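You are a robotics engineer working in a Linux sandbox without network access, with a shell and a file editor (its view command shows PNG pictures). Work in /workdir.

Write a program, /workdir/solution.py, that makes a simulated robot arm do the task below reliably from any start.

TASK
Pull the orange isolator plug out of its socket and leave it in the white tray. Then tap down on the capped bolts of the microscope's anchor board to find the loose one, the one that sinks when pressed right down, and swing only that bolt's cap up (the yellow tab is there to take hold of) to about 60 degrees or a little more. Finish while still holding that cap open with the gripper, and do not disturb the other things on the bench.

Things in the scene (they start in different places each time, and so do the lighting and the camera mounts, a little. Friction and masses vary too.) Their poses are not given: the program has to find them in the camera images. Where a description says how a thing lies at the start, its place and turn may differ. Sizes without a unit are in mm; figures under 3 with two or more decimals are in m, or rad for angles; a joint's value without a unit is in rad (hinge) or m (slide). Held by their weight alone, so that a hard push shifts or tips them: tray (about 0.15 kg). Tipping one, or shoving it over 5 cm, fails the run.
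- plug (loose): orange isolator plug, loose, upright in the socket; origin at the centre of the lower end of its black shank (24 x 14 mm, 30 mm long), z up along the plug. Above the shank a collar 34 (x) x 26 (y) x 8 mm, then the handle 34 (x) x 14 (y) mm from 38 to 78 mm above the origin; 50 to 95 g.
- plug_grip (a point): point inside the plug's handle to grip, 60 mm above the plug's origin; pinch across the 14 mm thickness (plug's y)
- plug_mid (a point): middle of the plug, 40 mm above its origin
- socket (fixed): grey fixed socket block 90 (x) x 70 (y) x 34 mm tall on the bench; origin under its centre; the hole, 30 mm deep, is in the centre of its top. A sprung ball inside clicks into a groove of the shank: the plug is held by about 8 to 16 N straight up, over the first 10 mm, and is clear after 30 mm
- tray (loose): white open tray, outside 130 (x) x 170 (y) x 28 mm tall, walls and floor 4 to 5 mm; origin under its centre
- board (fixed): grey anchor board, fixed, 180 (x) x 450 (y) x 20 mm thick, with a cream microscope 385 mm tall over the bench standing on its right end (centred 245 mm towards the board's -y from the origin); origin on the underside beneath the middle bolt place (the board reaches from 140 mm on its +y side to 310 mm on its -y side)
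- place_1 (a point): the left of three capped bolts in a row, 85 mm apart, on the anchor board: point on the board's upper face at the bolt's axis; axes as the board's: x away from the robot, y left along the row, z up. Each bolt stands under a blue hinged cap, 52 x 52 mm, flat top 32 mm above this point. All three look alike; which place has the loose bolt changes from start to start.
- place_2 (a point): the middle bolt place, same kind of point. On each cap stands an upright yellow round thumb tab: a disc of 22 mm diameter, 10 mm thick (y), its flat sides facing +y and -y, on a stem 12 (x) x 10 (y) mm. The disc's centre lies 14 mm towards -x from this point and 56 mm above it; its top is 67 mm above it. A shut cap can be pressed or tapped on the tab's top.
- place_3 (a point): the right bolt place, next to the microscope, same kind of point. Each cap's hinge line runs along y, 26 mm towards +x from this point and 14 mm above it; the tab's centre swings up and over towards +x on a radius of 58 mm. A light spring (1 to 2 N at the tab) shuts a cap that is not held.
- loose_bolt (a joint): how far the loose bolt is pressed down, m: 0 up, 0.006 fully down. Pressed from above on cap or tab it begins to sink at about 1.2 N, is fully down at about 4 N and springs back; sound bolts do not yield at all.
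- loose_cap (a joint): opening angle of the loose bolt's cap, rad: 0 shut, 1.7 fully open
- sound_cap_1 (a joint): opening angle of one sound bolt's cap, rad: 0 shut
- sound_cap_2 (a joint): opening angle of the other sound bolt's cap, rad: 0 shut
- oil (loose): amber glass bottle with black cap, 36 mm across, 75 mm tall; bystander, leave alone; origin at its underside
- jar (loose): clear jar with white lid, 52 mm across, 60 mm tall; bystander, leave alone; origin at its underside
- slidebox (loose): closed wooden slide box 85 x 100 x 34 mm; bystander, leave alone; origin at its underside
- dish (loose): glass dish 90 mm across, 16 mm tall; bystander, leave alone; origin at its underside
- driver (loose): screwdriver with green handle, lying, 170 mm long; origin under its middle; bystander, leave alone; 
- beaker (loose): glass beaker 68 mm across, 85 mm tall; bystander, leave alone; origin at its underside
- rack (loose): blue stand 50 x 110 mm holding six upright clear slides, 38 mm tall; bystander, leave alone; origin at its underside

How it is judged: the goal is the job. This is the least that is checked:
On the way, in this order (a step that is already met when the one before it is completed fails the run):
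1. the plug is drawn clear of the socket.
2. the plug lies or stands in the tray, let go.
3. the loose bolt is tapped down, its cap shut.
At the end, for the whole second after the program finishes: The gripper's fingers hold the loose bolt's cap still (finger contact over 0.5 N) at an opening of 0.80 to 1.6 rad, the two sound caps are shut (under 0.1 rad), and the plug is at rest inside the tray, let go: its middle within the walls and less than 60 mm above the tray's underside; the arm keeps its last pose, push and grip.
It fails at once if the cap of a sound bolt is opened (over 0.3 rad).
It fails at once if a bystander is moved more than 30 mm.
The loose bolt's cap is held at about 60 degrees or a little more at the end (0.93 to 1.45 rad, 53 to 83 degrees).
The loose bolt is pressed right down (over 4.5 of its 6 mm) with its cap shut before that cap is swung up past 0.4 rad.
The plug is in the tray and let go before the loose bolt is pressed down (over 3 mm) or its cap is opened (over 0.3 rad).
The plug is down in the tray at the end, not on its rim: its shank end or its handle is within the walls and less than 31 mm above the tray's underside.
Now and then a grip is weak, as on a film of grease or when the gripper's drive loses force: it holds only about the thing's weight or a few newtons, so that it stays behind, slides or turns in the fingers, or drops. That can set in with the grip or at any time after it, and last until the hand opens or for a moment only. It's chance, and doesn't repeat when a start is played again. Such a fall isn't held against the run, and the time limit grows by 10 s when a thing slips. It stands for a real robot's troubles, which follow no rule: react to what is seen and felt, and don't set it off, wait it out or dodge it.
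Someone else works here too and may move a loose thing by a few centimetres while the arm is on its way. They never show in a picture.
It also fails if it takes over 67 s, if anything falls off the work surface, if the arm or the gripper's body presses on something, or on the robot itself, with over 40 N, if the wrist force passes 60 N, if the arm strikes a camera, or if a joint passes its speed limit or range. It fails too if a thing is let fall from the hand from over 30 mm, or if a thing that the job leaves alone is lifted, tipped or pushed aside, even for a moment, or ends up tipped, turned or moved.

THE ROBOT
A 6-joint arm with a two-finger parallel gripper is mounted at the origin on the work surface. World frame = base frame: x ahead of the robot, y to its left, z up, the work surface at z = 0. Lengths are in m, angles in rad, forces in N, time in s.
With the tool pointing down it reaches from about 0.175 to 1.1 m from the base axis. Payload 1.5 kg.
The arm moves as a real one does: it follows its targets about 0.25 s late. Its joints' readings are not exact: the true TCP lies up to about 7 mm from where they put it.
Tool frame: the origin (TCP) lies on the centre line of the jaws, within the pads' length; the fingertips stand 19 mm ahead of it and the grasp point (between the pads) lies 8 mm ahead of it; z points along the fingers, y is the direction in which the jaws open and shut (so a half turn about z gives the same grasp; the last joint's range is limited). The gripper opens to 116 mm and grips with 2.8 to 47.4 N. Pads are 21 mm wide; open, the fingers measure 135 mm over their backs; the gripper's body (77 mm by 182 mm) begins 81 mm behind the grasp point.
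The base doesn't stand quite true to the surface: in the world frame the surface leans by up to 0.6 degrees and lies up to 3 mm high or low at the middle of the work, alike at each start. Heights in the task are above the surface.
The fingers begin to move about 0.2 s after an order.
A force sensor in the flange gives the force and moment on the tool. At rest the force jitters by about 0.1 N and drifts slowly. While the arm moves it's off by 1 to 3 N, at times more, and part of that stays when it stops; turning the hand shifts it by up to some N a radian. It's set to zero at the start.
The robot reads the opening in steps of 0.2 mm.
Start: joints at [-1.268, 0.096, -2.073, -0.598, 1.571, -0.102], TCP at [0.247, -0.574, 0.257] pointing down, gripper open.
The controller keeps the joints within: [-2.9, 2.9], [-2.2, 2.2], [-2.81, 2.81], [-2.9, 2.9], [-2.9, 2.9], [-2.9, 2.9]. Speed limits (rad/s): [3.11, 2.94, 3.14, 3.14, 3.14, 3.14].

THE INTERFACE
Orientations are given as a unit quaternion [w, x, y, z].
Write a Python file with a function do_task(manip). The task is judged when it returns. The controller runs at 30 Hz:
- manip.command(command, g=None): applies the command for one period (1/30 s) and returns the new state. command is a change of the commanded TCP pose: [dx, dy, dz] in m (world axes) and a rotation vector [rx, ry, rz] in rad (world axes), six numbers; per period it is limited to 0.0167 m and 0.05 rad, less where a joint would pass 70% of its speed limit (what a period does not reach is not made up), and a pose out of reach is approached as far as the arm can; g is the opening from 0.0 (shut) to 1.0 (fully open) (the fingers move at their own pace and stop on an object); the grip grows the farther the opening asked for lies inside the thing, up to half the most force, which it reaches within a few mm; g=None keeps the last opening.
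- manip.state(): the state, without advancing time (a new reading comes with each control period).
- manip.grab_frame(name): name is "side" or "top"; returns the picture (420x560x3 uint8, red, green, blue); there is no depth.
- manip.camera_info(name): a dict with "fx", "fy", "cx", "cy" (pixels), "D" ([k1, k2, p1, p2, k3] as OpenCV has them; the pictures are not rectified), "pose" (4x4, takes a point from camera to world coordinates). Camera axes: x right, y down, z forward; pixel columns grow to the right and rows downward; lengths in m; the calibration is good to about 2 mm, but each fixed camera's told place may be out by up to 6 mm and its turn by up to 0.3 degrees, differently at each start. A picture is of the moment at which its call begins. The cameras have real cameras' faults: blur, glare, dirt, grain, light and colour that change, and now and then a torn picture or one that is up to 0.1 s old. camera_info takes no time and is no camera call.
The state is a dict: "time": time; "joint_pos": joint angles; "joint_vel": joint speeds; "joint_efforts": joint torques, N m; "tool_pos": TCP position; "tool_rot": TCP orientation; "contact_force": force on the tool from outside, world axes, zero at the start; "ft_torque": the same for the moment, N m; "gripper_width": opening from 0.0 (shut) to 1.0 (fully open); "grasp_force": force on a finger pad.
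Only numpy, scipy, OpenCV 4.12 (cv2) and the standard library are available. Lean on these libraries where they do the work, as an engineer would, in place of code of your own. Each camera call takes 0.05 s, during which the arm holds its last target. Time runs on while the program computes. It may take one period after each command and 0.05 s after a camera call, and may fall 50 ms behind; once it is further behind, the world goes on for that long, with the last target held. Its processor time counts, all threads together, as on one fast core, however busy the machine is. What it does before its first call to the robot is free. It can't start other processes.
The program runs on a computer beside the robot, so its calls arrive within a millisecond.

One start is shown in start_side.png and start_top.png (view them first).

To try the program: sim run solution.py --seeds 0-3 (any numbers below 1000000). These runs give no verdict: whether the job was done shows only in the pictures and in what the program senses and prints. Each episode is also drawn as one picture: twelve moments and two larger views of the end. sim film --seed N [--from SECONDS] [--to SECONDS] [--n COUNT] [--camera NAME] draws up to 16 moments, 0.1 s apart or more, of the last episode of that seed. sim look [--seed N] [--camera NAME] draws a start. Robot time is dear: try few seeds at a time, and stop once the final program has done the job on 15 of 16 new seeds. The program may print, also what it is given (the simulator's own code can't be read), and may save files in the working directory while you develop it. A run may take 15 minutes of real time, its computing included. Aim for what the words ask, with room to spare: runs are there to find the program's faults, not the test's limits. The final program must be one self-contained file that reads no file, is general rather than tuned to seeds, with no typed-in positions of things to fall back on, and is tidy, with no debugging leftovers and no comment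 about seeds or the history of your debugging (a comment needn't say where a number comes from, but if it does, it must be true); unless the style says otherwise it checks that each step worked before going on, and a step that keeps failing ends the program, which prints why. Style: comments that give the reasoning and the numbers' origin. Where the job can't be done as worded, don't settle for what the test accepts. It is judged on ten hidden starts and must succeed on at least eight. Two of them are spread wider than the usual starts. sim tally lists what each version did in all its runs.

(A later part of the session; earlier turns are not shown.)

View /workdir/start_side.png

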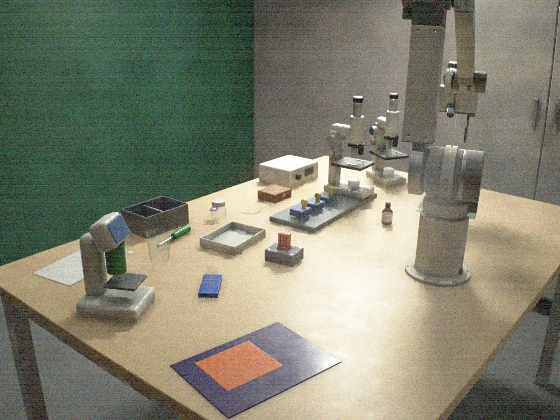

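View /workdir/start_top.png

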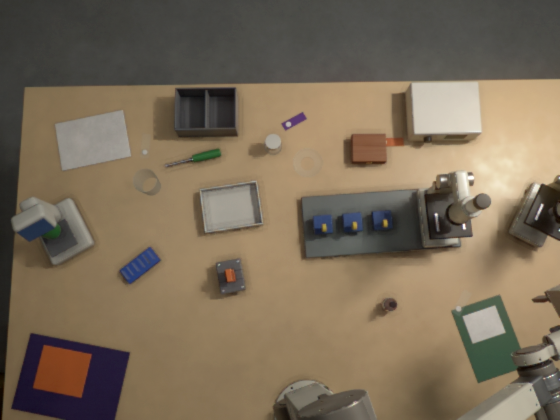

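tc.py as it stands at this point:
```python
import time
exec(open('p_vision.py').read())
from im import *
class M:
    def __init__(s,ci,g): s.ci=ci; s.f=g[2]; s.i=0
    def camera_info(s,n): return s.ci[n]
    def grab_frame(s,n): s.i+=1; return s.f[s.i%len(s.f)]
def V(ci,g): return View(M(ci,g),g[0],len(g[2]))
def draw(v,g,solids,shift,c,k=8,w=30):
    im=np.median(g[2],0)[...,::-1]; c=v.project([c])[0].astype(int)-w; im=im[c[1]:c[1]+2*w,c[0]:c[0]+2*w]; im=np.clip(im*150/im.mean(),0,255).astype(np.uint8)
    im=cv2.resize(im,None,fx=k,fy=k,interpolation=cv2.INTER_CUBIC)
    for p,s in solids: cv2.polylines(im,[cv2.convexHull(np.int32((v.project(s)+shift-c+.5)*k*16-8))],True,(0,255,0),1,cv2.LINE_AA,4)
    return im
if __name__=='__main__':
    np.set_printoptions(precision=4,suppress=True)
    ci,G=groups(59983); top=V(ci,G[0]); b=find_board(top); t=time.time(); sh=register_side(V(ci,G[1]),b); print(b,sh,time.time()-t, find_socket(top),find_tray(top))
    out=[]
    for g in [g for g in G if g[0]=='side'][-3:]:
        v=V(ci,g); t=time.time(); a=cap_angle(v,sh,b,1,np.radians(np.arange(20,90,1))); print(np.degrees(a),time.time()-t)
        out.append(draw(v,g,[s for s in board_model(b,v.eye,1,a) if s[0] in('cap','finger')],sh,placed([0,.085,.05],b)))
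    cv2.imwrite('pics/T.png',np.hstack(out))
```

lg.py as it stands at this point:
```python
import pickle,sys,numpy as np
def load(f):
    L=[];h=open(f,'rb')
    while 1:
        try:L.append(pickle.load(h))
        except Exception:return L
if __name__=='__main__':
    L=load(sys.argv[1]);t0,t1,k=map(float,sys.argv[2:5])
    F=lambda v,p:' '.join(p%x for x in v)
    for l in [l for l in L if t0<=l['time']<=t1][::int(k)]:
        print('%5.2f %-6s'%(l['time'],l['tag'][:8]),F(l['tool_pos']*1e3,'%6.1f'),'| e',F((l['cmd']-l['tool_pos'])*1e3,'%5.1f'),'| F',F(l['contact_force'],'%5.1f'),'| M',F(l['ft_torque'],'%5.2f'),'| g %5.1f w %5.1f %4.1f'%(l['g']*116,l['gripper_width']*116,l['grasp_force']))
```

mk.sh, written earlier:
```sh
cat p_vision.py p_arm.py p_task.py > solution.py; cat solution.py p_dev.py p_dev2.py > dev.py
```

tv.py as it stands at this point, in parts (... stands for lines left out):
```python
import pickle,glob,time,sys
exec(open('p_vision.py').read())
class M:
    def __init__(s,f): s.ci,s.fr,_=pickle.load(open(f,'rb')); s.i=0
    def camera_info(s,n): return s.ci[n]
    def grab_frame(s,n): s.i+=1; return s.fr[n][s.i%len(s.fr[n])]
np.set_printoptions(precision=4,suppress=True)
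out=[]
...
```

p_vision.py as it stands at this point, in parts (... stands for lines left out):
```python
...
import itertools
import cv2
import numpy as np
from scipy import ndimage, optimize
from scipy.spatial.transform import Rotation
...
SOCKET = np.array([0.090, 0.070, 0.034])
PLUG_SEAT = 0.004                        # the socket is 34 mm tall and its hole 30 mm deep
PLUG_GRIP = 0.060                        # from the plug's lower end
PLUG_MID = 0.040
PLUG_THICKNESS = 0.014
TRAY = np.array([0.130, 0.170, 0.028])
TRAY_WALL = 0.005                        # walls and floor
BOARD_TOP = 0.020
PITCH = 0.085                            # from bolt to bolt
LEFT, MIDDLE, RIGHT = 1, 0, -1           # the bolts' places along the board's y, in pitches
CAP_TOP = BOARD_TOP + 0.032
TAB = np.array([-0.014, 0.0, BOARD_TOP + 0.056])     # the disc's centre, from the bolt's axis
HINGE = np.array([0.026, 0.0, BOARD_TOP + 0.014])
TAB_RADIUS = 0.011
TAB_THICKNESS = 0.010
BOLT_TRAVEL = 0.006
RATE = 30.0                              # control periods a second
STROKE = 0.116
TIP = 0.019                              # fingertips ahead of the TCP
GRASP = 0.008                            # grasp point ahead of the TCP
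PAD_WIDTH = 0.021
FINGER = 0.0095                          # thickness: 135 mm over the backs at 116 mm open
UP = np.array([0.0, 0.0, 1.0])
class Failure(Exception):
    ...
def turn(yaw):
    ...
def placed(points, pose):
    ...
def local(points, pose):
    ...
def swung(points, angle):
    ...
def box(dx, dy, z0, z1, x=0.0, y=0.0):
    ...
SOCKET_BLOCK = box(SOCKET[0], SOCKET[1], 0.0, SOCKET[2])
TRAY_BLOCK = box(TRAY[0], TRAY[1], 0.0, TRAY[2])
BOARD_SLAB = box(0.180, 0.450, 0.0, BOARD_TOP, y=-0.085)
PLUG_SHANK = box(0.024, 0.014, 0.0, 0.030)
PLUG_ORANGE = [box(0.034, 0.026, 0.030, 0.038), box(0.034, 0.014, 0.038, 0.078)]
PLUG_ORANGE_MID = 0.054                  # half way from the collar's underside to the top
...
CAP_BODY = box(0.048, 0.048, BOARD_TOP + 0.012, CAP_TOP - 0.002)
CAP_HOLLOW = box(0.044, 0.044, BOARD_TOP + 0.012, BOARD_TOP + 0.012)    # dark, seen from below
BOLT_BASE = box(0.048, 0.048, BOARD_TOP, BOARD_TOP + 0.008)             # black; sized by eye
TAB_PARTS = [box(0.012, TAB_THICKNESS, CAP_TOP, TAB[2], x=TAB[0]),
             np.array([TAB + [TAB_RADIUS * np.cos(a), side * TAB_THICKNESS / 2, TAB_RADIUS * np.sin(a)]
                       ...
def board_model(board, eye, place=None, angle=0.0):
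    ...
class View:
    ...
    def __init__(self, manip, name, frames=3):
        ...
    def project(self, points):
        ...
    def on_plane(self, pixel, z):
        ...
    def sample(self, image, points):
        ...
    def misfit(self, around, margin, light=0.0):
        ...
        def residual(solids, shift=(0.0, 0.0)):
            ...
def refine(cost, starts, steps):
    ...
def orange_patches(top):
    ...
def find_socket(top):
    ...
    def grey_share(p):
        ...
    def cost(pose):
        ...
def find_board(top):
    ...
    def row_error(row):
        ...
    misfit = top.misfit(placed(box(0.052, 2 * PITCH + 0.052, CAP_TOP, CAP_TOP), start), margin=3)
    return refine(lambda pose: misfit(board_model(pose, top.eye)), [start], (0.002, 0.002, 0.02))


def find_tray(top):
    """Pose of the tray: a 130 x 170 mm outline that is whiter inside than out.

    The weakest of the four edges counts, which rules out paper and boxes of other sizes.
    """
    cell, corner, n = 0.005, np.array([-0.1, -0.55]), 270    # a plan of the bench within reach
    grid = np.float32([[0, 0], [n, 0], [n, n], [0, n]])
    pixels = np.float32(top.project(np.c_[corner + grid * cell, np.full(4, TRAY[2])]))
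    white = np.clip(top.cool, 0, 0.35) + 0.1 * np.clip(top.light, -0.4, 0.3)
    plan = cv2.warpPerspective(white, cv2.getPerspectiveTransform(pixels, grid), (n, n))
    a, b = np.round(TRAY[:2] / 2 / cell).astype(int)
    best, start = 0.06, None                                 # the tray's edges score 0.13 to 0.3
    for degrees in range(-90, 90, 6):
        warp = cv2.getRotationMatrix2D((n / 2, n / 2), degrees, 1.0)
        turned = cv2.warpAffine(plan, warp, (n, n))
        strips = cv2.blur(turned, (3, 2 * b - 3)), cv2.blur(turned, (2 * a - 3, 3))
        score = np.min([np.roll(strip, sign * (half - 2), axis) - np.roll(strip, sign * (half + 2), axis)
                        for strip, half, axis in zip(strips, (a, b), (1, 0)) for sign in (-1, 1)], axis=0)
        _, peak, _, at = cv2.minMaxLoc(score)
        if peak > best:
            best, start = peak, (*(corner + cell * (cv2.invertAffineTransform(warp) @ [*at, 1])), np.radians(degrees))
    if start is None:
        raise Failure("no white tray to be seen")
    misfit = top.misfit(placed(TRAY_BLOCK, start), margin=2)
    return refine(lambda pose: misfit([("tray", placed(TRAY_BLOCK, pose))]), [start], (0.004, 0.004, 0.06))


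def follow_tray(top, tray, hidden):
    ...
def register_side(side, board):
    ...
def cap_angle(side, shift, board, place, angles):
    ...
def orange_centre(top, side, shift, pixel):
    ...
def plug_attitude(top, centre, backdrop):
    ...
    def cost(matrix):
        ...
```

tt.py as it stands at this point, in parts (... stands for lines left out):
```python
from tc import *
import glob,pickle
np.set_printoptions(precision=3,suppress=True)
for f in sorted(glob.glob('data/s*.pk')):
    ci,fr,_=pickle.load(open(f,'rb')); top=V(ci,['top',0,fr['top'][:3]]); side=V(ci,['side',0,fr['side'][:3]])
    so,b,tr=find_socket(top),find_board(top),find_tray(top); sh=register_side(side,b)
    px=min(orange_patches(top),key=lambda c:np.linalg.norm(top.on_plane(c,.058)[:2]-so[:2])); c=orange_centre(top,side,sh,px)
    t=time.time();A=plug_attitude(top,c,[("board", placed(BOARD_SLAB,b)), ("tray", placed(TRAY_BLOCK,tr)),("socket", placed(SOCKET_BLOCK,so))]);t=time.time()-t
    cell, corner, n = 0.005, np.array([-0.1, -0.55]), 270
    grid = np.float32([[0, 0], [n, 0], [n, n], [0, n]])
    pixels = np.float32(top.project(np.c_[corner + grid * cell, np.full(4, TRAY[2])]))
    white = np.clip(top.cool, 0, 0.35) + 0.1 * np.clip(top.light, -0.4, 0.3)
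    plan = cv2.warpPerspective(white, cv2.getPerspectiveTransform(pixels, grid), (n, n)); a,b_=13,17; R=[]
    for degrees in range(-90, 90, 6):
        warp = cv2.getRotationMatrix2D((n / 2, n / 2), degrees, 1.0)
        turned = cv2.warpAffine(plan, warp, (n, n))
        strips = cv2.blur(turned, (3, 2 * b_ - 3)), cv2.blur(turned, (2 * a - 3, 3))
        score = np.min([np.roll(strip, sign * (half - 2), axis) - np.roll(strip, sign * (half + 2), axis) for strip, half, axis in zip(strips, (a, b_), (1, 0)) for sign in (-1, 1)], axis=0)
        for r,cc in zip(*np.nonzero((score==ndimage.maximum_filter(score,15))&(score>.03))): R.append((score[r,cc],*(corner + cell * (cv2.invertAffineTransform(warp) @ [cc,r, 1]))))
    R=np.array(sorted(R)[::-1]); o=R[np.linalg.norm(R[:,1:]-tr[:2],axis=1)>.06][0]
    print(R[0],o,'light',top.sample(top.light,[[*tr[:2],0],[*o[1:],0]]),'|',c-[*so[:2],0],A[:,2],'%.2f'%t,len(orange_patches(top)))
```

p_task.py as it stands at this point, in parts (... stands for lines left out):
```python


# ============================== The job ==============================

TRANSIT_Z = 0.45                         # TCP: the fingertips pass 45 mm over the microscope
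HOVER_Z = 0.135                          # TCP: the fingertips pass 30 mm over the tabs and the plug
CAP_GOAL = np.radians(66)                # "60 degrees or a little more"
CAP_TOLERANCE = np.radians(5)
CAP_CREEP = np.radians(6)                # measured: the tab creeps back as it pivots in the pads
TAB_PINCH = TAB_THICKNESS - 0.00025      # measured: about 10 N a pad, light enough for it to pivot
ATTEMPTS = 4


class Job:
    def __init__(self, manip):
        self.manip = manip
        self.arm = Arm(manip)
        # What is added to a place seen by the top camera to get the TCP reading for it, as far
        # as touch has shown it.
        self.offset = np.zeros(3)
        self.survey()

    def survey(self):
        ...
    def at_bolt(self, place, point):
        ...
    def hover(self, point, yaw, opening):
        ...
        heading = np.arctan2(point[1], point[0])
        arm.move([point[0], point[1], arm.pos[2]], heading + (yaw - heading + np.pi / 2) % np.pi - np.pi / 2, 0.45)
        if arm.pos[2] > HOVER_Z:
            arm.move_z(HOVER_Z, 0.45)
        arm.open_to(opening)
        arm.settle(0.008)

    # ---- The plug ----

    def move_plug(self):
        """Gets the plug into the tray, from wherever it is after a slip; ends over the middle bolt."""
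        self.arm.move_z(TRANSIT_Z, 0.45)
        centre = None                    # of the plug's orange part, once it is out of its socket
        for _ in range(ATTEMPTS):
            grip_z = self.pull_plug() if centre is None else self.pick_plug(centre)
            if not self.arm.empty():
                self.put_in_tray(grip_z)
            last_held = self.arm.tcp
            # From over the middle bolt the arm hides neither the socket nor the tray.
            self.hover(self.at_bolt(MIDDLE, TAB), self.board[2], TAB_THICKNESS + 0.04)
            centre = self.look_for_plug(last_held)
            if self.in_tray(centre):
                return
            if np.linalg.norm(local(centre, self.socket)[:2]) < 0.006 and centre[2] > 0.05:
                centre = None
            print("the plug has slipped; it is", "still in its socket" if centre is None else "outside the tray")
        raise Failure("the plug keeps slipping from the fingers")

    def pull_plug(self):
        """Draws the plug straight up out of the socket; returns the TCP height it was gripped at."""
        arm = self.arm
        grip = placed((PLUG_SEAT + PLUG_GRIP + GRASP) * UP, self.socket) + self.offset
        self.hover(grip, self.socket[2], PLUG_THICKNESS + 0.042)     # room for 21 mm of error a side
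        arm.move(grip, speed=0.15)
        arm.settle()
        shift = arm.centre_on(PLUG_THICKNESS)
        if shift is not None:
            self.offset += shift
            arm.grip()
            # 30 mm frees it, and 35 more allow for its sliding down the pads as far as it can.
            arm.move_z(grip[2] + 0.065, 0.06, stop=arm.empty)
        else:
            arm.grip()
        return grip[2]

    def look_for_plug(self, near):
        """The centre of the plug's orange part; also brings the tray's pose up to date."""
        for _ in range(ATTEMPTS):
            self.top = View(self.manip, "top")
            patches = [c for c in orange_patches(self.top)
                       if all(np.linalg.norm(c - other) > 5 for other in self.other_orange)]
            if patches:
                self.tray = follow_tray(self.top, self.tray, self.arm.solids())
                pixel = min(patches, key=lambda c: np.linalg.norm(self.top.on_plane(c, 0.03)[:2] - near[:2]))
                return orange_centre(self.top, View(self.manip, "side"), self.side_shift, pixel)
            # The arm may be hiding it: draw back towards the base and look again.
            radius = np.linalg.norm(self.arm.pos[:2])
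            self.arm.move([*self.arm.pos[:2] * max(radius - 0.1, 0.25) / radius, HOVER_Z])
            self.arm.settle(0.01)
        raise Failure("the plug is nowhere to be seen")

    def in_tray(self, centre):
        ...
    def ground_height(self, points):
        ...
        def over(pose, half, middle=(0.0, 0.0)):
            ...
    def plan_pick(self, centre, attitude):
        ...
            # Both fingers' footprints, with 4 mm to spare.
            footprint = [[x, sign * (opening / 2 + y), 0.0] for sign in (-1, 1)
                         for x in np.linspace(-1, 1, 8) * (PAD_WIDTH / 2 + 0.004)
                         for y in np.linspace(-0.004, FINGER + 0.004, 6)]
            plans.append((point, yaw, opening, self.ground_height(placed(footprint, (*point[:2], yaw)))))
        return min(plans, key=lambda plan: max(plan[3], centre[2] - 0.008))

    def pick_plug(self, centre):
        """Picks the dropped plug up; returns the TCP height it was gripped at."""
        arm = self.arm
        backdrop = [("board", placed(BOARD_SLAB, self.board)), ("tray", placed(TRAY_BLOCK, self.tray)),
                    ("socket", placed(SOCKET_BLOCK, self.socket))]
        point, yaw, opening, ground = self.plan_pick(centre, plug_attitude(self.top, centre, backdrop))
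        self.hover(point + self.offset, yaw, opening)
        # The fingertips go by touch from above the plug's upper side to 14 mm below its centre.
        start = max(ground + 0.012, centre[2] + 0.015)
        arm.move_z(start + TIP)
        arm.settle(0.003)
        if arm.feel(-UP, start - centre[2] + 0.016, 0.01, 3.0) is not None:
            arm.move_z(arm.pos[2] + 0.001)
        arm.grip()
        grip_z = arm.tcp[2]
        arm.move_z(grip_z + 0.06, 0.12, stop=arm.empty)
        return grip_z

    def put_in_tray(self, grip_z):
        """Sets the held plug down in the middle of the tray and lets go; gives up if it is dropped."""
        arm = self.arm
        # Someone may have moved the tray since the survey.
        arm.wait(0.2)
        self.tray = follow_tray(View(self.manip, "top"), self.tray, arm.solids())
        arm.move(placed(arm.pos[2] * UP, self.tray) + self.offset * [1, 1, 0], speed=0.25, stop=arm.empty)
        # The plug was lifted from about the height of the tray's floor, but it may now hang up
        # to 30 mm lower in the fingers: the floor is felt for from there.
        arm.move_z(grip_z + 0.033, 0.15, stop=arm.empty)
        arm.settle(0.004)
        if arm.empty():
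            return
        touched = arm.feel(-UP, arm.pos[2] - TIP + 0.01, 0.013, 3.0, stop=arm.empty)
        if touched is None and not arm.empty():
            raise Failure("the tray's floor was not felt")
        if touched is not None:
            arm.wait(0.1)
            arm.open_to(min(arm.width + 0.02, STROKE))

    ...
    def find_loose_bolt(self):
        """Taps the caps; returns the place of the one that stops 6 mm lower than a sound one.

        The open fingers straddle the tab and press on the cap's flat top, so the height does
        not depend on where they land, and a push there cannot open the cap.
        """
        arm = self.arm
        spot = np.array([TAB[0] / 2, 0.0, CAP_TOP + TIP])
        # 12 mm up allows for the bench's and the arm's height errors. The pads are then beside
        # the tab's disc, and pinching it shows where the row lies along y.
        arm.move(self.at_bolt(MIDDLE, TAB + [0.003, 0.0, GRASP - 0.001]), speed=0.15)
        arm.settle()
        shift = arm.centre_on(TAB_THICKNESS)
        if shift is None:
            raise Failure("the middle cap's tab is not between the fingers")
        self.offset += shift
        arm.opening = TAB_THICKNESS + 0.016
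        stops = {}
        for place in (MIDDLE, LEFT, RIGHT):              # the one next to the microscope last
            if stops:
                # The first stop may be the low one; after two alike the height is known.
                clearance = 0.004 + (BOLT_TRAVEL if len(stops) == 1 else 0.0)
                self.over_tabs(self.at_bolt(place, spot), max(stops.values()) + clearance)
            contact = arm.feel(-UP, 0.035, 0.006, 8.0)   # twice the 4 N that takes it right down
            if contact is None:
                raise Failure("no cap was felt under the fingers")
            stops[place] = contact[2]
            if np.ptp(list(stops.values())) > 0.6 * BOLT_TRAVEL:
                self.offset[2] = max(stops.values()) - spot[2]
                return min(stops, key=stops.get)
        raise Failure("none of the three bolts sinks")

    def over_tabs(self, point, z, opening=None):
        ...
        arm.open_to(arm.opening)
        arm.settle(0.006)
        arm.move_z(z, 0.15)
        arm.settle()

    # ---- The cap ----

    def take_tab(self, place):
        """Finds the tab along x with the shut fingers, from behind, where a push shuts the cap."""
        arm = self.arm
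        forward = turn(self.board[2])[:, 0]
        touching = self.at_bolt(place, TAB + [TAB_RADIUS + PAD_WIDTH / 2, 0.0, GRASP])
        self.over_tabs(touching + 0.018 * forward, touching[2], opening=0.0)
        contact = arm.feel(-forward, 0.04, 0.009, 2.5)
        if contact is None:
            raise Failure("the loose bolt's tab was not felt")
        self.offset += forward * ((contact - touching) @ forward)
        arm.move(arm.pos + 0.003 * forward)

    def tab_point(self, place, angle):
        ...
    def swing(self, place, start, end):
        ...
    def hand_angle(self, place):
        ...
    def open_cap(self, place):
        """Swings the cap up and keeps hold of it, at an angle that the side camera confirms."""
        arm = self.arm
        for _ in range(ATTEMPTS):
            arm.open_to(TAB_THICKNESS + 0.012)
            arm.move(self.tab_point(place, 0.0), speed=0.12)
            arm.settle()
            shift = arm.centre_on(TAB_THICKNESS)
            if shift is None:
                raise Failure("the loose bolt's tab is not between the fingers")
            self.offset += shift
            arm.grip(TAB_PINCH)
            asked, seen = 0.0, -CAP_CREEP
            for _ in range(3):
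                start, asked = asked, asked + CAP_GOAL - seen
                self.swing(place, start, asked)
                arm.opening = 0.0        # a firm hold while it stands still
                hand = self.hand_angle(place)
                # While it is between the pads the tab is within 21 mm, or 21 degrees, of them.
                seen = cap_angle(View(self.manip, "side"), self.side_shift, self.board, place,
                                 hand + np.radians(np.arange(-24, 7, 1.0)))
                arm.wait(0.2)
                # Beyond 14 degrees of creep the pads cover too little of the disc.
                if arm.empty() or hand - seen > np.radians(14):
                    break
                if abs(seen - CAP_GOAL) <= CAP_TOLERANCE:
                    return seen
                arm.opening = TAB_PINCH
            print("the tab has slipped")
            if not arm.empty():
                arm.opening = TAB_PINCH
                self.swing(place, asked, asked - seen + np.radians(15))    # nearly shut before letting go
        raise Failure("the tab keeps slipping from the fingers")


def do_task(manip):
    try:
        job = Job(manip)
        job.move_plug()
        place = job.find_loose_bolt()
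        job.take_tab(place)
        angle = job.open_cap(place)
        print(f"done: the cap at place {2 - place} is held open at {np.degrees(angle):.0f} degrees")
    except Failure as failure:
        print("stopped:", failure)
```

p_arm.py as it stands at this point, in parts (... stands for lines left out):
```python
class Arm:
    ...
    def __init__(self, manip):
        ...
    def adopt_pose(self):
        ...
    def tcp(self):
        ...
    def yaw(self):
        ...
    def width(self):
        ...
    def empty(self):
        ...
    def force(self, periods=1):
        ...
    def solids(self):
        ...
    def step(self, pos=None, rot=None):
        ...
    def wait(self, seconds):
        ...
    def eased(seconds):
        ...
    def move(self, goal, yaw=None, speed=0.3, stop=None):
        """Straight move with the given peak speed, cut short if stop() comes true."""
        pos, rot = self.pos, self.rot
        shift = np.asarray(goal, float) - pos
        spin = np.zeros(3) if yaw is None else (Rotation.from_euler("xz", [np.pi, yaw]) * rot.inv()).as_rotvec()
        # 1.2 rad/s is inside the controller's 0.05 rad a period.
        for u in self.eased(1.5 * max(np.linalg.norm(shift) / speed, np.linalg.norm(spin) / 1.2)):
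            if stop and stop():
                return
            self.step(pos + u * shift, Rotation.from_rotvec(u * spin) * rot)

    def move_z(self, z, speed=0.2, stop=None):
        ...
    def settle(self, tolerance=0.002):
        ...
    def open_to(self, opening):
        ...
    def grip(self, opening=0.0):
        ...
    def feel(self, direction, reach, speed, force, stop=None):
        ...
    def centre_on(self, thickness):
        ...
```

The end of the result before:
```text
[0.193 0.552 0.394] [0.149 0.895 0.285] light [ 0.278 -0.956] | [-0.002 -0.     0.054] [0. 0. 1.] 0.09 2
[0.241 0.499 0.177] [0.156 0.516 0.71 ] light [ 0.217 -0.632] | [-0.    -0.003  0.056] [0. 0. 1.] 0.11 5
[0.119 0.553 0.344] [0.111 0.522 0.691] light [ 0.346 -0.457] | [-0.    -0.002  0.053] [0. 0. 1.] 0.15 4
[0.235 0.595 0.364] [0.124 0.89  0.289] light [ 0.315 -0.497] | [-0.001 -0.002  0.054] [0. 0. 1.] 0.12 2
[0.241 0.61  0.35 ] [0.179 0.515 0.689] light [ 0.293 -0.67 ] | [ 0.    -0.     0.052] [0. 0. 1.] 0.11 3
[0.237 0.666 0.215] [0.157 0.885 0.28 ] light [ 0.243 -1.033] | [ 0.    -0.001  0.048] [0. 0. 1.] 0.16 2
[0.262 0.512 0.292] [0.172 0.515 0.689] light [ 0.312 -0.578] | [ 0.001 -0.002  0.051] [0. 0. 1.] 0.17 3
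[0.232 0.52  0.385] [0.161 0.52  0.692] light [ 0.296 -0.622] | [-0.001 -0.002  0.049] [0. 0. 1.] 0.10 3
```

```bash
cd /workdir; python3 - <<'E'
s=open('p_vision.py').read()
s=s.replace('''    The weakest of the four edges counts, which rules out paper and boxes of other sizes.
''','''    The weakest of the four edges counts, which rules out paper and boxes of other sizes, and
    the middle must be bright, which rules out grey things of the same size.
''')
s=s.replace('''    plan = cv2.warpPerspective(white, cv2.getPerspectiveTransform(pixels, grid), (n, n))
''','''    bright = np.clip((cv2.blur(top.light, (21, 21)) + 0.4) / 0.6, 0, 1)
    plan = cv2.warpPerspective(cv2.merge([white, bright]), cv2.getPerspectiveTransform(pixels, grid), (n, n))
''')
s=s.replace('''        turned = cv2.warpAffine(plan, warp, (n, n))
''','''        turned, weight = cv2.split(cv2.warpAffine(plan, warp, (n, n)))
''')
s=s.replace("cv2.minMaxLoc(score)","cv2.minMaxLoc(score * weight)").replace("score 0.13 to 0.3","score 0.1 to 0.3").replace("best, start = 0.06,","best, start = 0.05,")
open('p_vision.py','w').write(s)
s=open('tt.py').read()
s=s.replace("plan = cv2.warpPerspective(white,","plan = cv2.warpPerspective(cv2.merge([white,np.clip((cv2.blur(top.light, (21, 21)) + 0.4) / 0.6, 0, 1)]),").replace("turned = cv2.warpAffine(plan, warp, (n, n))","turned,w = cv2.split(cv2.warpAffine(plan, warp, (n, n)))").replace("        for r,cc in","        score=score*w\n        for r,cc in").replace(">.03",">.01")
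open('tt.py','w').write(s)

s=open('p_task.py').read()
i=s.index("        centre = None  "); j=s.index("    def pull_plug")
s=s[:i]+'''        grip_z = self.pull_plug()
        for attempt in range(1, ATTEMPTS + 1):
            if not self.arm.empty():
                self.put_in_tray(grip_z)
            last_held = self.arm.tcp
            # From over the middle bolt the arm hides neither the socket nor the tray.
            self.hover(self.at_bolt(MIDDLE, TAB), self.board[2], TAB_THICKNESS + 0.04)
            top, centre = self.look_for_plug(last_held)
            if self.in_tray(centre):
                return
            if attempt == ATTEMPTS:
                raise Failure("the plug keeps slipping from the fingers")
            attitude = plug_attitude(top, centre, [("board", placed(BOARD_SLAB, self.board)),
                                                   ("tray", placed(TRAY_BLOCK, self.tray)),
                                                   ("socket", placed(SOCKET_BLOCK, self.socket))])
            # Standing on top of the socket, its orange part would be 88 mm up instead of 58.
            if attitude[2, 2] > 0.5 and centre[2] < 0.07 and np.linalg.norm(centre[:2] - self.socket[:2]) < 0.012:
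                print("the plug has stayed in its socket")
                grip_z = self.pull_plug()
            else:
                print("the plug has dropped outside the tray")
                grip_z = self.pick_plug(centre, attitude)

'''+s[j:]
s=s.replace('''        if shift is not None:
            self.offset += shift
            arm.grip()
            # 30 mm frees it, and 35 more allow for its sliding down the pads as far as it can.
            arm.move_z(grip[2] + 0.065, 0.06, stop=arm.empty)
        else:
            arm.grip()
''','''        if shift is not None:
            self.offset += shift
        arm.grip()
        # 30 mm frees it, and 35 more allow for its sliding down the pads as far as it can.
        arm.move_z(grip[2] + 0.065, 0.06, stop=arm.empty)
''')
s=s.replace('"""The centre of the plug\'s orange part; also brings the tray\'s pose up to date."""','"""The top view and the centre of the plug\'s orange part; brings the tray\'s pose up to date."""')
s=s.replace("self.top","top").replace("return orange_centre(top,","return top, orange_centre(top,")
s=s.replace("def pick_plug(self, centre):","def pick_plug(self, centre, attitude):")
i=s.index("        backdrop = ["); j=s.index("        self.hover(point + self.offset")
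s=s[:i]+"        point, yaw, opening, ground = self.plan_pick(centre, attitude)\n"+s[j:]
s=s.replace('''CAP_GOAL = np.radians(66)                # "60 degrees or a little more"
CAP_TOLERANCE = np.radians(5)
CAP_CREEP = np.radians(6)                # measured: the tab creeps back as it pivots in the pads
''','''# "60 degrees or a little more", as seen by the side camera, which was found to read up to 5 low.
CAP_GOAL = np.radians(64.5)
CAP_TOLERANCE = np.radians(5)
CAP_LAG = np.radians(9)                  # measured: the tab creeps in the pads and the hand stops short
''').replace("-CAP_CREEP","-CAP_LAG")
s=s.replace('''                # Beyond 14 degrees of creep the pads cover too little of the disc.
                if arm.empty() or hand - seen > np.radians(14):
                    break
''','''                # Beyond 17 degrees of creep the pads cover too little of the disc, and a grip
                # that has gone weak (it should be 24 N now) might not last.
                if arm.empty() or hand - seen > np.radians(17) or arm.state["grasp_force"] < 6:
                    break
''').replace('print("the tab has slipped")','print("the hold on the tab is not sound")')
open('p_task.py','w').write(s)
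E
python3 tt.py; sh mk.sh
cat > p_x.py <<'E'

_S={'n':0,'t':None}
_pit=Job.put_in_tray
def _pit2(s,z):
    _S['n']+=1; _S['job']=s; _S['on']=True; r=_pit(s,z); _S['on']=False; return r
Job.put_in_tray=_pit2
def _hook(w,g):
    if _S.get('on') and _S['n']==1:
        st=w.m.state(); j=_S['job']
        if _S['t'] is None and np.linalg.norm(w.cmd[:2]-j.socket[:2])>DIST[int(w.id)%len(DIST)]: _S['t']=st['time']
        if _S['t'] is not None and st['time']-_S['t']<.3: return .0145/.116
    return g
def _real(m):
    job=Job(m)
    try: job.move_plug(); print('OK in tray')
    except Failure as f: print(f)
E
(cat dev.py p_x.py; echo "DIST=[.008,.02,.012]") > exp.py; sim run exp.py --seeds 10-12
```

```text
[0.193 0.552 0.394] [0.062 0.79  0.621] light [0.278 0.172] | [-0.002 -0.     0.054] [0. 0. 1.] 0.08 2
[0.241 0.499 0.177] [ 0.086  0.229 -0.485] light [ 0.217 -0.027] | [-0.    -0.003  0.056] [0. 0. 1.] 0.08 5
[0.119 0.553 0.344] [ 0.068  0.874 -0.399] light [0.346 0.138] | [-0.    -0.002  0.053] [0. 0. 1.] 0.09 4
[0.235 0.595 0.364] [ 0.069  0.888 -0.387] light [0.315 0.17 ] | [-0.001 -0.002  0.054] [0. 0. 1.] 0.08 2
[0.241 0.61  0.35 ] [ 0.116  0.207 -0.487] light [0.293 0.348] | [ 0.    -0.     0.052] [0. 0. 1.] 0.08 3
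[0.237 0.666 0.215] [0.056 0.786 0.618] light [0.243 0.144] | [ 0.    -0.001  0.048] [0. 0. 1.] 0.08 2
[0.262 0.512 0.292] [ 0.068  0.236 -0.498] light [0.312 0.154] | [ 0.001 -0.002  0.051] [0. 0. 1.] 0.09 3
[0.232 0.52  0.385] [0.077 0.788 0.618] light [0.296 0.297] | [-0.001 -0.002  0.049] [0. 0. 1.] 0.08 3
seed 10: ran (40.22 s, 0.18 s of it while the program computed)
  peaks (forces smoothed over 0.04 s; joint_speed as a share of its limit): {'wrist_N': 13.7, 'joint_speed': 0.37}
  printed:
    id 62369
    0.2 find_socket [0.448  0.2799 0.2789]
    0.3 find_board [ 0.5166 -0.1143 -0.1338]
    0.4 find_tray [0.7008 0.1627 0.0515]
    0.5 register_side [-1.3277  2.5835]
    9.4 centre_on [ 0.0003 -0.0012  0.    ]
    12.8 follow_tray [0.6968 0.1627 0.0515]
    13.0 orange_centre [0.448  0.2782 0.055 ]
    the plug has stayed in its socket
    18.7 centre_on [ 0.     -0.0001  0.    ]
    21.1 follow_tray [0.7008 0.1627 0.0515]
    23.7 follow_tray [0.7008 0.1627 0.0515]
    23.8 orange_centre [0.5536 0.2892 0.019 ]
    the plug has dropped outside the tray
    23.9 plan_pick (array([0.5517, 0.2885, 0.019 ]), np.float64(-2.792526803190927), 0.058, np.float64(0.0))
    29.8 feel None
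    31.6 follow_tray [0.7008 0.1627 0.0515]
    35.9 feel [0.7013 0.161  0.0273]
    38.8 follow_tray [0.7008 0.1627 0.0515]
    38.9 orange_centre [0.7041 0.1641 0.022 ]
    OK in tray
seed 11: ran (31.66 s, 0.12 s of it while the program computed)
  peaks (forces smoothed over 0.04 s; joint_speed as a share of its limit): {'wrist_N': 11.21, 'joint_speed': 0.46}
  printed:
    id 59857
    0.2 find_socket [ 0.4539  0.1646 -0.2454]
    0.3 find_board [ 0.4413 -0.2008 -0.3757]
    0.4 find_tray [ 0.553   0.3328 -0.1145]
    0.5 register_side [-4.0004 -1.1175]
    9.3 centre_on [-0. -0.  0.]
    11.6 follow_tray [ 0.553   0.3328 -0.1145]
    14.7 follow_tray [ 0.553   0.3328 -0.1145]
    14.8 orange_centre [0.419  0.2719 0.017 ]
    the plug has dropped outside the tray
    14.8 plan_pick (array([0.4203, 0.2703, 0.017 ]), np.float64(-0.8726646259971649), 0.058, np.float64(0.0))
    20.9 feel None
    22.6 follow_tray [ 0.553   0.3328 -0.1145]
    26.6 feel [0.5532 0.3323 0.025 ]
    30.2 follow_tray [ 0.553   0.3328 -0.1145]
    30.4 orange_centre [0.5505 0.3331 0.021 ]
    OK in tray
seed 12: ran (29.86 s, 0.16 s of it while the program computed)
  peaks (forces smoothed over 0.04 s; joint_speed as a share of its limit): {'wrist_N': 14.21, 'joint_speed': 0.37}
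  printed:
    id 65438
    0.2 find_socket [0.4714 0.3201 0.1455]
    0.3 find_board [ 0.5794  0.046  -0.0783]
    0.4 find_tray [ 0.64    0.3065 -0.0364]
    0.6 register_side [-2.0224 -1.2106]
    9.5 centre_on [ 0.0008 -0.0054  0.    ]
    12.0 follow_tray [ 0.64    0.3065 -0.0364]
    14.2 follow_tray [ 0.64    0.3065 -0.0364]
    14.4 orange_centre [0.5625 0.3597 0.016 ]
    the plug has dropped outside the tray
    14.4 plan_pick (array([0.5287, 0.3473, 0.016 ]), np.float64(-2.792526803190927), 0.058, np.float64(0.0))
    20.0 feel None
    21.7 follow_tray [ 0.64    0.3065 -0.0364]
    25.7 feel [0.6417 0.3009 0.0223]
    28.4 follow_tray [ 0.64    0.3065 -0.0364]
    28.6 orange_centre [0.6763 0.3204 0.024 ]
    OK in tray
seed 10 drawn, picture: /workdir/pics/film_24_10.png
seed 11 drawn, picture: /workdir/pics/film_24_11.png
seed 12 drawn, picture: /workdir/pics/film_24_12.png
3 run
```

```bash
cd /workdir; cat > tp.py <<'E'
from tc import *
rows=[]
for id in sys.argv[1:]:
    ci,G=groups(id); top=V(ci,G[0]); so,b,tr=find_socket(top),find_board(top),find_tray(top); sh=register_side(V(ci,G[1]),b); out=[]
    seat=top.project([placed(.058*UP,so)])[0]; oth=[c for c in orange_patches(top) if np.linalg.norm(c-seat)>8]
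    for i in range(2,len(G)-1):
        if G[i][0]=='top' and G[i+1][0]=='side' and G[i+1][3]-G[i][3]<.5:
            t=V(ci,G[i]); P=[c for c in orange_patches(t) if all(np.linalg.norm(c-o)>5 for o in oth)]
            c=orange_centre(t,V(ci,G[i+1]),sh,min(P,key=lambda c:np.linalg.norm(c-seat)))
            A=plug_attitude(t,c,[("board", placed(BOARD_SLAB,b)), ("tray", placed(TRAY_BLOCK,tr)),("socket", placed(SOCKET_BLOCK,so))])
            S=[('',(p-.054*UP)@A.T+c) for p in [PLUG_SHANK]+PLUG_ORANGE]
            out+= [draw(t,G[i],S,0,c,5,40), draw(V(ci,G[i+1]),G[i+1],S,sh,c,5,40)]
    out=out[-4:]
    while len(out)<4: out.append(out[0]*0)
    rows.append(np.hstack(out))
cv2.imwrite('pics/T.png',np.vstack(rows))
E
python3 tp.py 62369 59857 65438
```

View /workdir/pics/T.png

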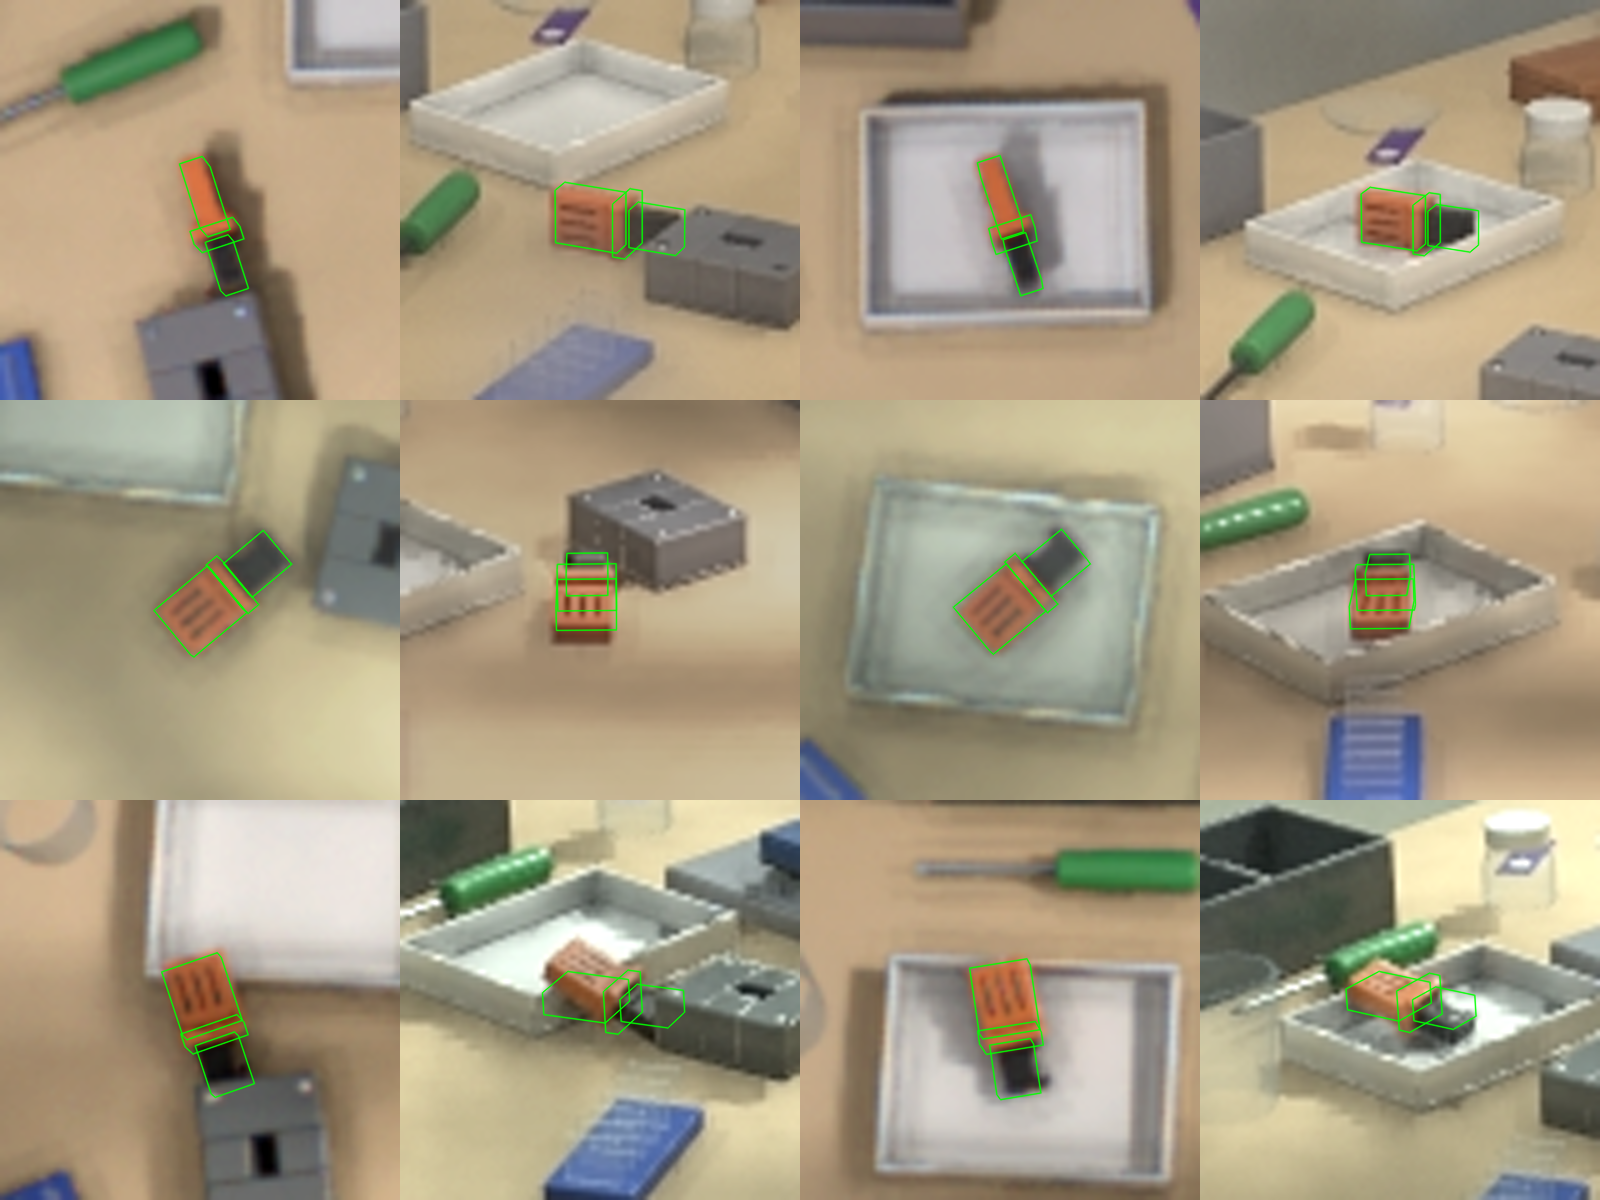

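```bash
cd /workdir; python3 - <<'E'
from lg import *
import glob,itertools
for f in glob.glob('logs/*.log'):
    L=load(f); r=[]; i=0
    for t,g in itertools.groupby(L,lambda l:l['tag']):
        g=list(g)
        if t=='feel' and len(g)>30:
            z=np.mean([l['contact_force'] for l in L[i-5:i]],0); d=g[10]['cmd']-g[0]['cmd']; d/=np.linalg.norm(d)
            F=np.array([(z-l['contact_force'])@d for l in g]); r.append('%s%.1f'%('z' if d[2]<-.5 else 'x',F[:-8].max()))
        i+=len(g)
    print(f,r)
E
python3 - <<'E'
s=open('/workdir/p_vision.py').read()
s=s.replace("white = np.clip(top.cool, 0, 0.35) + 0.1 * np.clip(top.light, -0.4, 0.3)","white = np.clip(top.cool, 0, 0.35) * (top.red > -0.3) + 0.1 * np.clip(top.light, -0.4, 0.3)    # not green or blue")
open('/workdir/p_vision.py','w').write(s)
s=open('/workdir/tt.py').read()
s=s.replace("white = np.clip(top.cool, 0, 0.35)","white = np.clip(top.cool, 0, 0.35)* (top.red > -0.3)")
s=s.replace("sorted(glob.glob('data/s*.pk')):","sorted(glob.glob('data/s*.pk'))+['62369','59857','65438']:").replace("    ci,fr,_=pickle.load(open(f,'rb'));","    ci,fr=pickle.load(open(f,'rb'))[:2] if f[0]=='d' else (lambda c,G:(c,{'top':G[0][2],'side':G[1][2]}))(*groups(f));")
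open('/workdir/tt.py','w').write(s)
E
python3 tt.py | cut -c1-70
```

```text
logs/64070.log []
logs/59857.log ['z0.7', 'z1.2']
logs/57733.log ['z1.0', 'z0.4', 'z0.2', 'z3.4', 'x0.6']
logs/67800.log ['z0.9', 'z-0.2', 'z0.3', 'z3.4', 'x1.0']
logs/66029.log ['z0.8', 'z-0.3', 'z3.0', 'x0.7']
logs/62369.log ['z0.6', 'z1.1']
logs/65438.log ['z0.3', 'z1.2']
logs/60963.log ['z0.9', 'z0.4', 'z0.7', 'z2.7', 'x0.7']
logs/59983.log []
logs/61537.log ['z0.6', 'z-0.1', 'z0.2', 'z3.3', 'x0.9']
[0.193 0.552 0.394] [0.062 0.79  0.621] light [0.278 0.172] | [-0.002 
[0.241 0.499 0.177] [0.06  0.786 0.631] light [0.217 0.1  ] | [-0.    
[0.119 0.553 0.344] [ 0.069  0.885 -0.404] light [0.346 0.138] | [-0. 
[0.235 0.595 0.364] [ 0.07   0.887 -0.39 ] light [0.315 0.169] | [-0.0
[0.241 0.61  0.35 ] [0.073 0.793 0.617] light [0.293 0.126] | [ 0.    
[0.237 0.666 0.215] [0.056 0.786 0.618] light [0.243 0.144] | [ 0.    
[0.262 0.512 0.292] [0.046 0.788 0.618] light [0.312 0.057] | [ 0.001 
[0.232 0.52  0.385] [0.077 0.788 0.618] light [0.296 0.297] | [-0.001 
[0.259 0.697 0.163] [ 0.048  0.875 -0.399] light [0.169 0.049] | [ 0. 
[0.16  0.552 0.334] [ 0.064  0.211 -0.508] light [0.087 0.259] | [-0. 
[0.278 0.64  0.305] [ 0.063  0.859 -0.41 ] light [0.257 0.446] | [ 0.
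```

```bash
cd /workdir; python3 - <<'E'
def rep(s,a,b):
    assert s.count(a)==1,a
    return s.replace(a,b)
s=open('p_arm.py').read()
s=rep(s,'''        # 1.2 rad/s is inside''','''        if np.linalg.norm(shift) < 0.0001 and np.linalg.norm(spin) < 0.001:
            return
        # 1.2 rad/s is inside''')
open('p_arm.py','w').write(s)
s=open('p_task.py').read()
s=rep(s,"        grip_z = self.pull_plug()\n        for","        self.pull_plug()\n        for")
s=rep(s,"grip_z = self.pull_plug()","self.pull_plug()")
s=rep(s,"grip_z = self.pick_plug(","self.pick_plug(")
s=rep(s,"self.put_in_tray(grip_z)","self.put_in_tray()")
s=rep(s,"        self.survey()\n","""        self.grip_z = 0.0                # TCP height at which the plug was last gripped
        self.overhang = np.zeros(3)      # from the fingers to the held plug's middle, horizontally
        self.survey()
""")
s=rep(s,"out of the socket; returns the TCP height it was gripped at.","out of the socket.")
s=rep(s,'''        arm.move_z(grip[2] + 0.065, 0.06, stop=arm.empty)
        return grip[2]
''','''        arm.move_z(grip[2] + 0.065, 0.06, stop=arm.empty)
        self.grip_z, self.overhang = grip[2], np.zeros(3)
''')
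s=rep(s,'"""Picks the dropped plug up; returns the TCP height it was gripped at."""','"""Picks the dropped plug up."""')
s=rep(s,'''        grip_z = arm.tcp[2]
        arm.move_z(grip_z + 0.06, 0.12, stop=arm.empty)
        return grip_z
''','''        self.grip_z = arm.tcp[2]
        self.overhang = (centre + (PLUG_MID - PLUG_ORANGE_MID) * attitude[:, 2] - point) * [1, 1, 0]
        arm.move_z(self.grip_z + 0.06, 0.12, stop=arm.empty)
''')
s=rep(s,"def put_in_tray(self, grip_z):","def put_in_tray(self):")
s=rep(s,"        arm.move(placed(arm.pos[2] * UP, self.tray) + self.offset * [1, 1, 0], speed=0.25, stop=arm.empty)\n",
"        x, y = self.tray[:2] + (self.offset - self.overhang)[:2]\n        arm.move([x, y, arm.pos[2]], speed=0.25, stop=arm.empty)\n")
s=rep(s,"arm.move_z(grip_z + 0.033","arm.move_z(self.grip_z + 0.033")
i=s.index("            patches = [c for"); j=s.index("            # The arm may be hiding")
s=s[:i]+'''            # It is the nearest new orange patch; it does not bounce farther than about 0.2 m.
            patches = {np.linalg.norm(top.on_plane(c, 0.03)[:2] - near[:2]): c for c in orange_patches(top)
                       if all(np.linalg.norm(c - other) > 5 for other in self.other_orange)}
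            if patches and min(patches) < 0.25:
                self.tray = follow_tray(top, self.tray, self.arm.solids())
                return top, orange_centre(top, View(self.manip, "side"), self.side_shift, patches[min(patches)])
'''+s[j:]
s=s.replace("It is the nearest new orange patch; it does not bounce farther than about 0.2 m.","It is the nearest new orange patch; one over 0.25 m away is taken for something else.")
s=rep(s,"            self.hover(self.at_bolt(MIDDLE, TAB), self.board[2], TAB_THICKNESS + 0.04)\n","            self.hover_over_board()\n")
s=rep(s,"    # ---- The plug ----\n","""    def hover_over_board(self):
        self.hover(self.at_bolt(MIDDLE, TAB), self.board[2], TAB_THICKNESS + 0.04)    # room for 20 mm of error

    # ---- The plug ----
""")
s=rep(s,"        # 12 mm up allows for the bench's and the arm's height errors. The pads are then beside\n        # the tab's disc, and pinching it shows where the row lies along y.\n","        self.hover_over_board()\n        # The fingertips stop 12 mm over the cap, for the bench's and the arm's height errors. The\n        # pads are then beside the tab's disc, and pinching it shows where the row lies along y.\n")
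s=rep(s,"0.04, 0.009, 2.5)","0.04, 0.009, 3.5)")
s=rep(s,'''TAB_PINCH = TAB_THICKNESS - 0.00025      # measured: about 10 N a pad, light enough for it to pivot
''','''TAB_PINCH = 10.0                         # N a pad: light enough for the disc to pivot between them
GRIP_STIFFNESS = 30e3                    # N/m, measured: pad force per opening asked for inside a thing
TIME_LIMIT = 67.0
''')
s=rep(s,'''            arm.grip(TAB_PINCH)
''','''            arm.grip(TAB_THICKNESS - TAB_PINCH / GRIP_STIFFNESS)
            pinch = arm.opening - (TAB_PINCH - arm.state["grasp_force"]) / GRIP_STIFFNESS
''')
s=rep(s,'''                start, asked = asked, asked + CAP_GOAL - seen
''','''                start, asked = asked, asked + CAP_GOAL - seen
                arm.opening = pinch
''')
s=rep(s,'''                    return seen
                arm.opening = TAB_PINCH
''','''                    return seen
''')
s=rep(s,"arm.opening = TAB_PINCH","arm.opening = pinch")
i=s.index("                # Beyond 17"); j=s.index("                    break\n                if abs(seen")
s=s[:i]+'''                # A grip gone weak (it should be 24 N now) may not last: it is renewed if the 10 s
                # that takes are left. Beyond 17 degrees of creep the pads cover too little of the disc.
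                weak = arm.state["grasp_force"] < 6 and arm.state["time"] < TIME_LIMIT - 11
                if arm.empty() or weak or hand - seen > np.radians(17):
'''+s[j:]
s=rep(s,'''    def take_tab(self, place):''','''    def locate_tab(self, place):''').replace("job.take_tab","job.locate_tab")
open('p_task.py','w').write(s)
E
sh mk.sh; sim run dev.py --seeds 20-27 | grep -v -e follow -e regis -e drawn -e centre_on -e hand_angle
```

```text
seed 20: ran (49.08 s, 0.08 s of it while the program computed)
  peaks (forces smoothed over 0.04 s; joint_speed as a share of its limit): {'wrist_N': 20.37, 'joint_speed': 0.42}; upsets: ['tray was moved 26 mm at 5.9 s']
  printed:
    id 69865
    0.2 find_socket [ 0.3462  0.2339 -0.0171]
    0.2 find_board [ 0.5718 -0.1589 -0.3363]
    0.3 find_tray [0.6169 0.1734 0.1303]
    16.7 feel [0.5933 0.1906 0.0728]
    19.5 orange_centre [0.5976 0.1887 0.054 ]
    26.6 feel [ 0.5621 -0.1516  0.0678]
    31.0 feel [ 0.5944 -0.0727  0.0679]
    35.9 feel [ 0.5379 -0.233   0.0614]
    41.2 feel [ 0.5457 -0.2359  0.0819]
    41.5 offset [-0.005   0.0061 -0.0031]
    47.6 cap_angle 63.27397880255672
    done: the cap at place 3 is held open at 63 degrees
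seed 21: ran (54.31 s, 0.09 s of it while the program computed)
  peaks (forces smoothed over 0.04 s; joint_speed as a share of its limit): {'wrist_N': 19.92, 'joint_speed': 0.43}
  printed:
    id 69500
    0.2 find_socket [ 0.34    0.2649 -0.0609]
    0.2 find_board [ 0.5923 -0.0422 -0.4775]
    0.3 find_tray [ 0.5498  0.2549 -0.0189]
    15.9 feel [0.5497 0.2455 0.0728]
    18.6 orange_centre [0.5527 0.2552 0.053 ]
    26.1 feel [ 0.5807 -0.0496  0.0617]
    29.7 feel [0.6232 0.024  0.0679]
    35.3 feel [ 0.5879 -0.0535  0.0819]
    35.6 offset [-0.0109 -0.0076 -0.0031]
    41.5 cap_angle 58.77520385496566
    42.8 cap_angle 58.34209164376341
    44.2 cap_angle 60.387735253746165
    the hold on the tab is not sound
    52.8 cap_angle 59.81814949943654
    done: the cap at place 2 is held open at 60 degrees
seed 22: ran (44.57 s, 0.1 s of it while the program computed)
  peaks (forces smoothed over 0.04 s; joint_speed as a share of its limit): {'wrist_N': 21.41, 'joint_speed': 0.38}
  printed:
    id 58164
    0.2 find_socket [ 0.4372  0.2828 -0.2426]
    0.2 find_board [ 0.4665 -0.1725  0.1833]
    0.3 find_tray [0.6406 0.2478 0.0235]
    16.6 feel [0.6369 0.2471 0.0728]
    19.7 orange_centre [0.6385 0.2474 0.054 ]
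    26.6 feel [ 0.4555 -0.1731  0.0675]
    32.0 feel [ 0.4438 -0.0886  0.0615]
    36.9 feel [ 0.4544 -0.0867  0.0815]
    37.2 offset [-0.004   0.0013 -0.0035]
    43.1 cap_angle 66.02081746562484
    done: the cap at place 1 is held open at 66 degrees
seed 23: ran (44.55 s, 0.08 s of it while the program computed)
  peaks (forces smoothed over 0.04 s; joint_speed as a share of its limit): {'wrist_N': 20.32, 'joint_speed': 0.37}; upsets: ['tray was moved 27 mm at 4.8 s']
  printed:
    id 64925
    0.2 find_socket [ 0.4245  0.1964 -0.3747]
    0.2 find_board [ 0.5955 -0.1245 -0.0156]
    0.3 find_tray [0.5344 0.3866 0.0474]
    16.3 feel [0.5546 0.4022 0.0726]
    19.7 orange_centre [0.5557 0.4037 0.048 ]
    26.3 feel [ 0.5844 -0.1212  0.0678]
    31.8 feel [ 0.5899 -0.0363  0.0617]
    36.9 feel [ 0.5995 -0.0365  0.0818]
    37.2 offset [-0.0048  0.0035 -0.0032]
    43.0 cap_angle 64.56618636438036
    done: the cap at place 1 is held open at 65 degrees
seed 24: ran (42.26 s, 0.09 s of it while the program computed)
  peaks (forces smoothed over 0.04 s; joint_speed as a share of its limit): {'wrist_N': 22.15, 'joint_speed': 0.42}; upsets: ['tray was moved 35 mm at 5.2 s']
  printed:
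    id 69603
    0.2 find_socket [0.3726 0.3153 0.1272]
    0.2 find_board [ 0.5773 -0.0089  0.2546]
    0.3 find_tray [ 0.5714  0.3511 -0.0211]
    15.9 feel [0.541  0.3252 0.0728]
    18.6 orange_centre [0.541  0.3368 0.054 ]
    26.4 feel [ 0.5679 -0.0222  0.0617]
    29.9 feel [0.5502 0.0611 0.0678]
    34.6 feel [ 0.5855 -0.0176  0.0817]
    34.9 offset [ 0.0008 -0.0102 -0.0032]
    40.8 cap_angle 67.92247329794827
    done: the cap at place 2 is held open at 68 degrees
seed 25: ran (47.81 s, 0.07 s of it while the program computed)
  peaks (forces smoothed over 0.04 s; joint_speed as a share of its limit): {'wrist_N': 22.13, 'joint_speed': 0.4}
  printed:
    id 57781
    0.2 find_socket [ 0.3615  0.2054 -0.1098]
    0.2 find_board [ 0.5281 -0.2019  0.149 ]
    0.3 find_tray [ 0.5188  0.2928 -0.0718]
    15.9 feel [0.5193 0.2925 0.0729]
    19.2 orange_centre [0.5201 0.2944 0.051 ]
    26.2 feel [ 0.5177 -0.2048  0.0677]
    30.6 feel [ 0.5087 -0.1198  0.0677]
    35.6 feel [ 0.5341 -0.288   0.0613]
    40.2 feel [ 0.548  -0.2859  0.0816]
    40.4 offset [-0.0001 -0.0006 -0.0033]
    46.3 cap_angle 68.94074150635579
    done: the cap at place 3 is held open at 69 degrees
seed 26: ran (44.33 s, 0.09 s of it while the program computed)
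  peaks (forces smoothed over 0.04 s; joint_speed as a share of its limit): {'wrist_N': 24.65, 'joint_speed': 0.37}
  printed:
    id 69016
    0.2 find_socket [0.4368 0.2335 0.3206]
    0.2 find_board [ 0.4686 -0.0633  0.3249]
    0.3 find_tray [ 0.6214  0.3252 -0.0726]
    16.7 feel [0.6231 0.3208 0.0685]
    19.8 orange_centre [0.6216 0.3266 0.053 ]
    26.8 feel [ 0.4599 -0.0708  0.0677]
    32.3 feel [0.4363 0.0109 0.0614]
    36.7 feel [0.4513 0.016  0.0817]
    36.9 offset [ 0.0026 -0.0033 -0.0033]
    42.8 cap_angle 66.98151386658157
    done: the cap at place 1 is held open at 67 degrees
seed 27: ran (50.64 s, 0.12 s of it while the program computed)
  peaks (forces smoothed over 0.04 s; joint_speed as a share of its limit): {'wrist_N': 22.48, 'joint_speed': 0.37}; upsets: ['tray was moved 32 mm at 4.9 s']
  printed:
    id 67463
    0.2 find_socket [0.4273 0.1912 0.1317]
    0.3 find_board [ 0.53   -0.0873  0.3674]
    0.4 find_tray [0.6443 0.3119 0.1414]
    16.7 feel [0.6165 0.3285 0.0728]
    19.8 orange_centre [0.6208 0.3282 0.049 ]
    26.5 feel [ 0.5174 -0.0849  0.0678]
    30.9 feel [ 0.4908 -0.0042  0.0677]
    35.9 feel [ 0.5519 -0.1628  0.0616]
    41.4 feel [ 0.5569 -0.1609  0.0817]
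    41.6 offset [-0.0108  0.0034 -0.0032]
    47.7 cap_angle 71.71413847994027
    49.1 cap_angle 67.04753151312842
    done: the cap at place 3 is held open at 67 degrees
8 run
```

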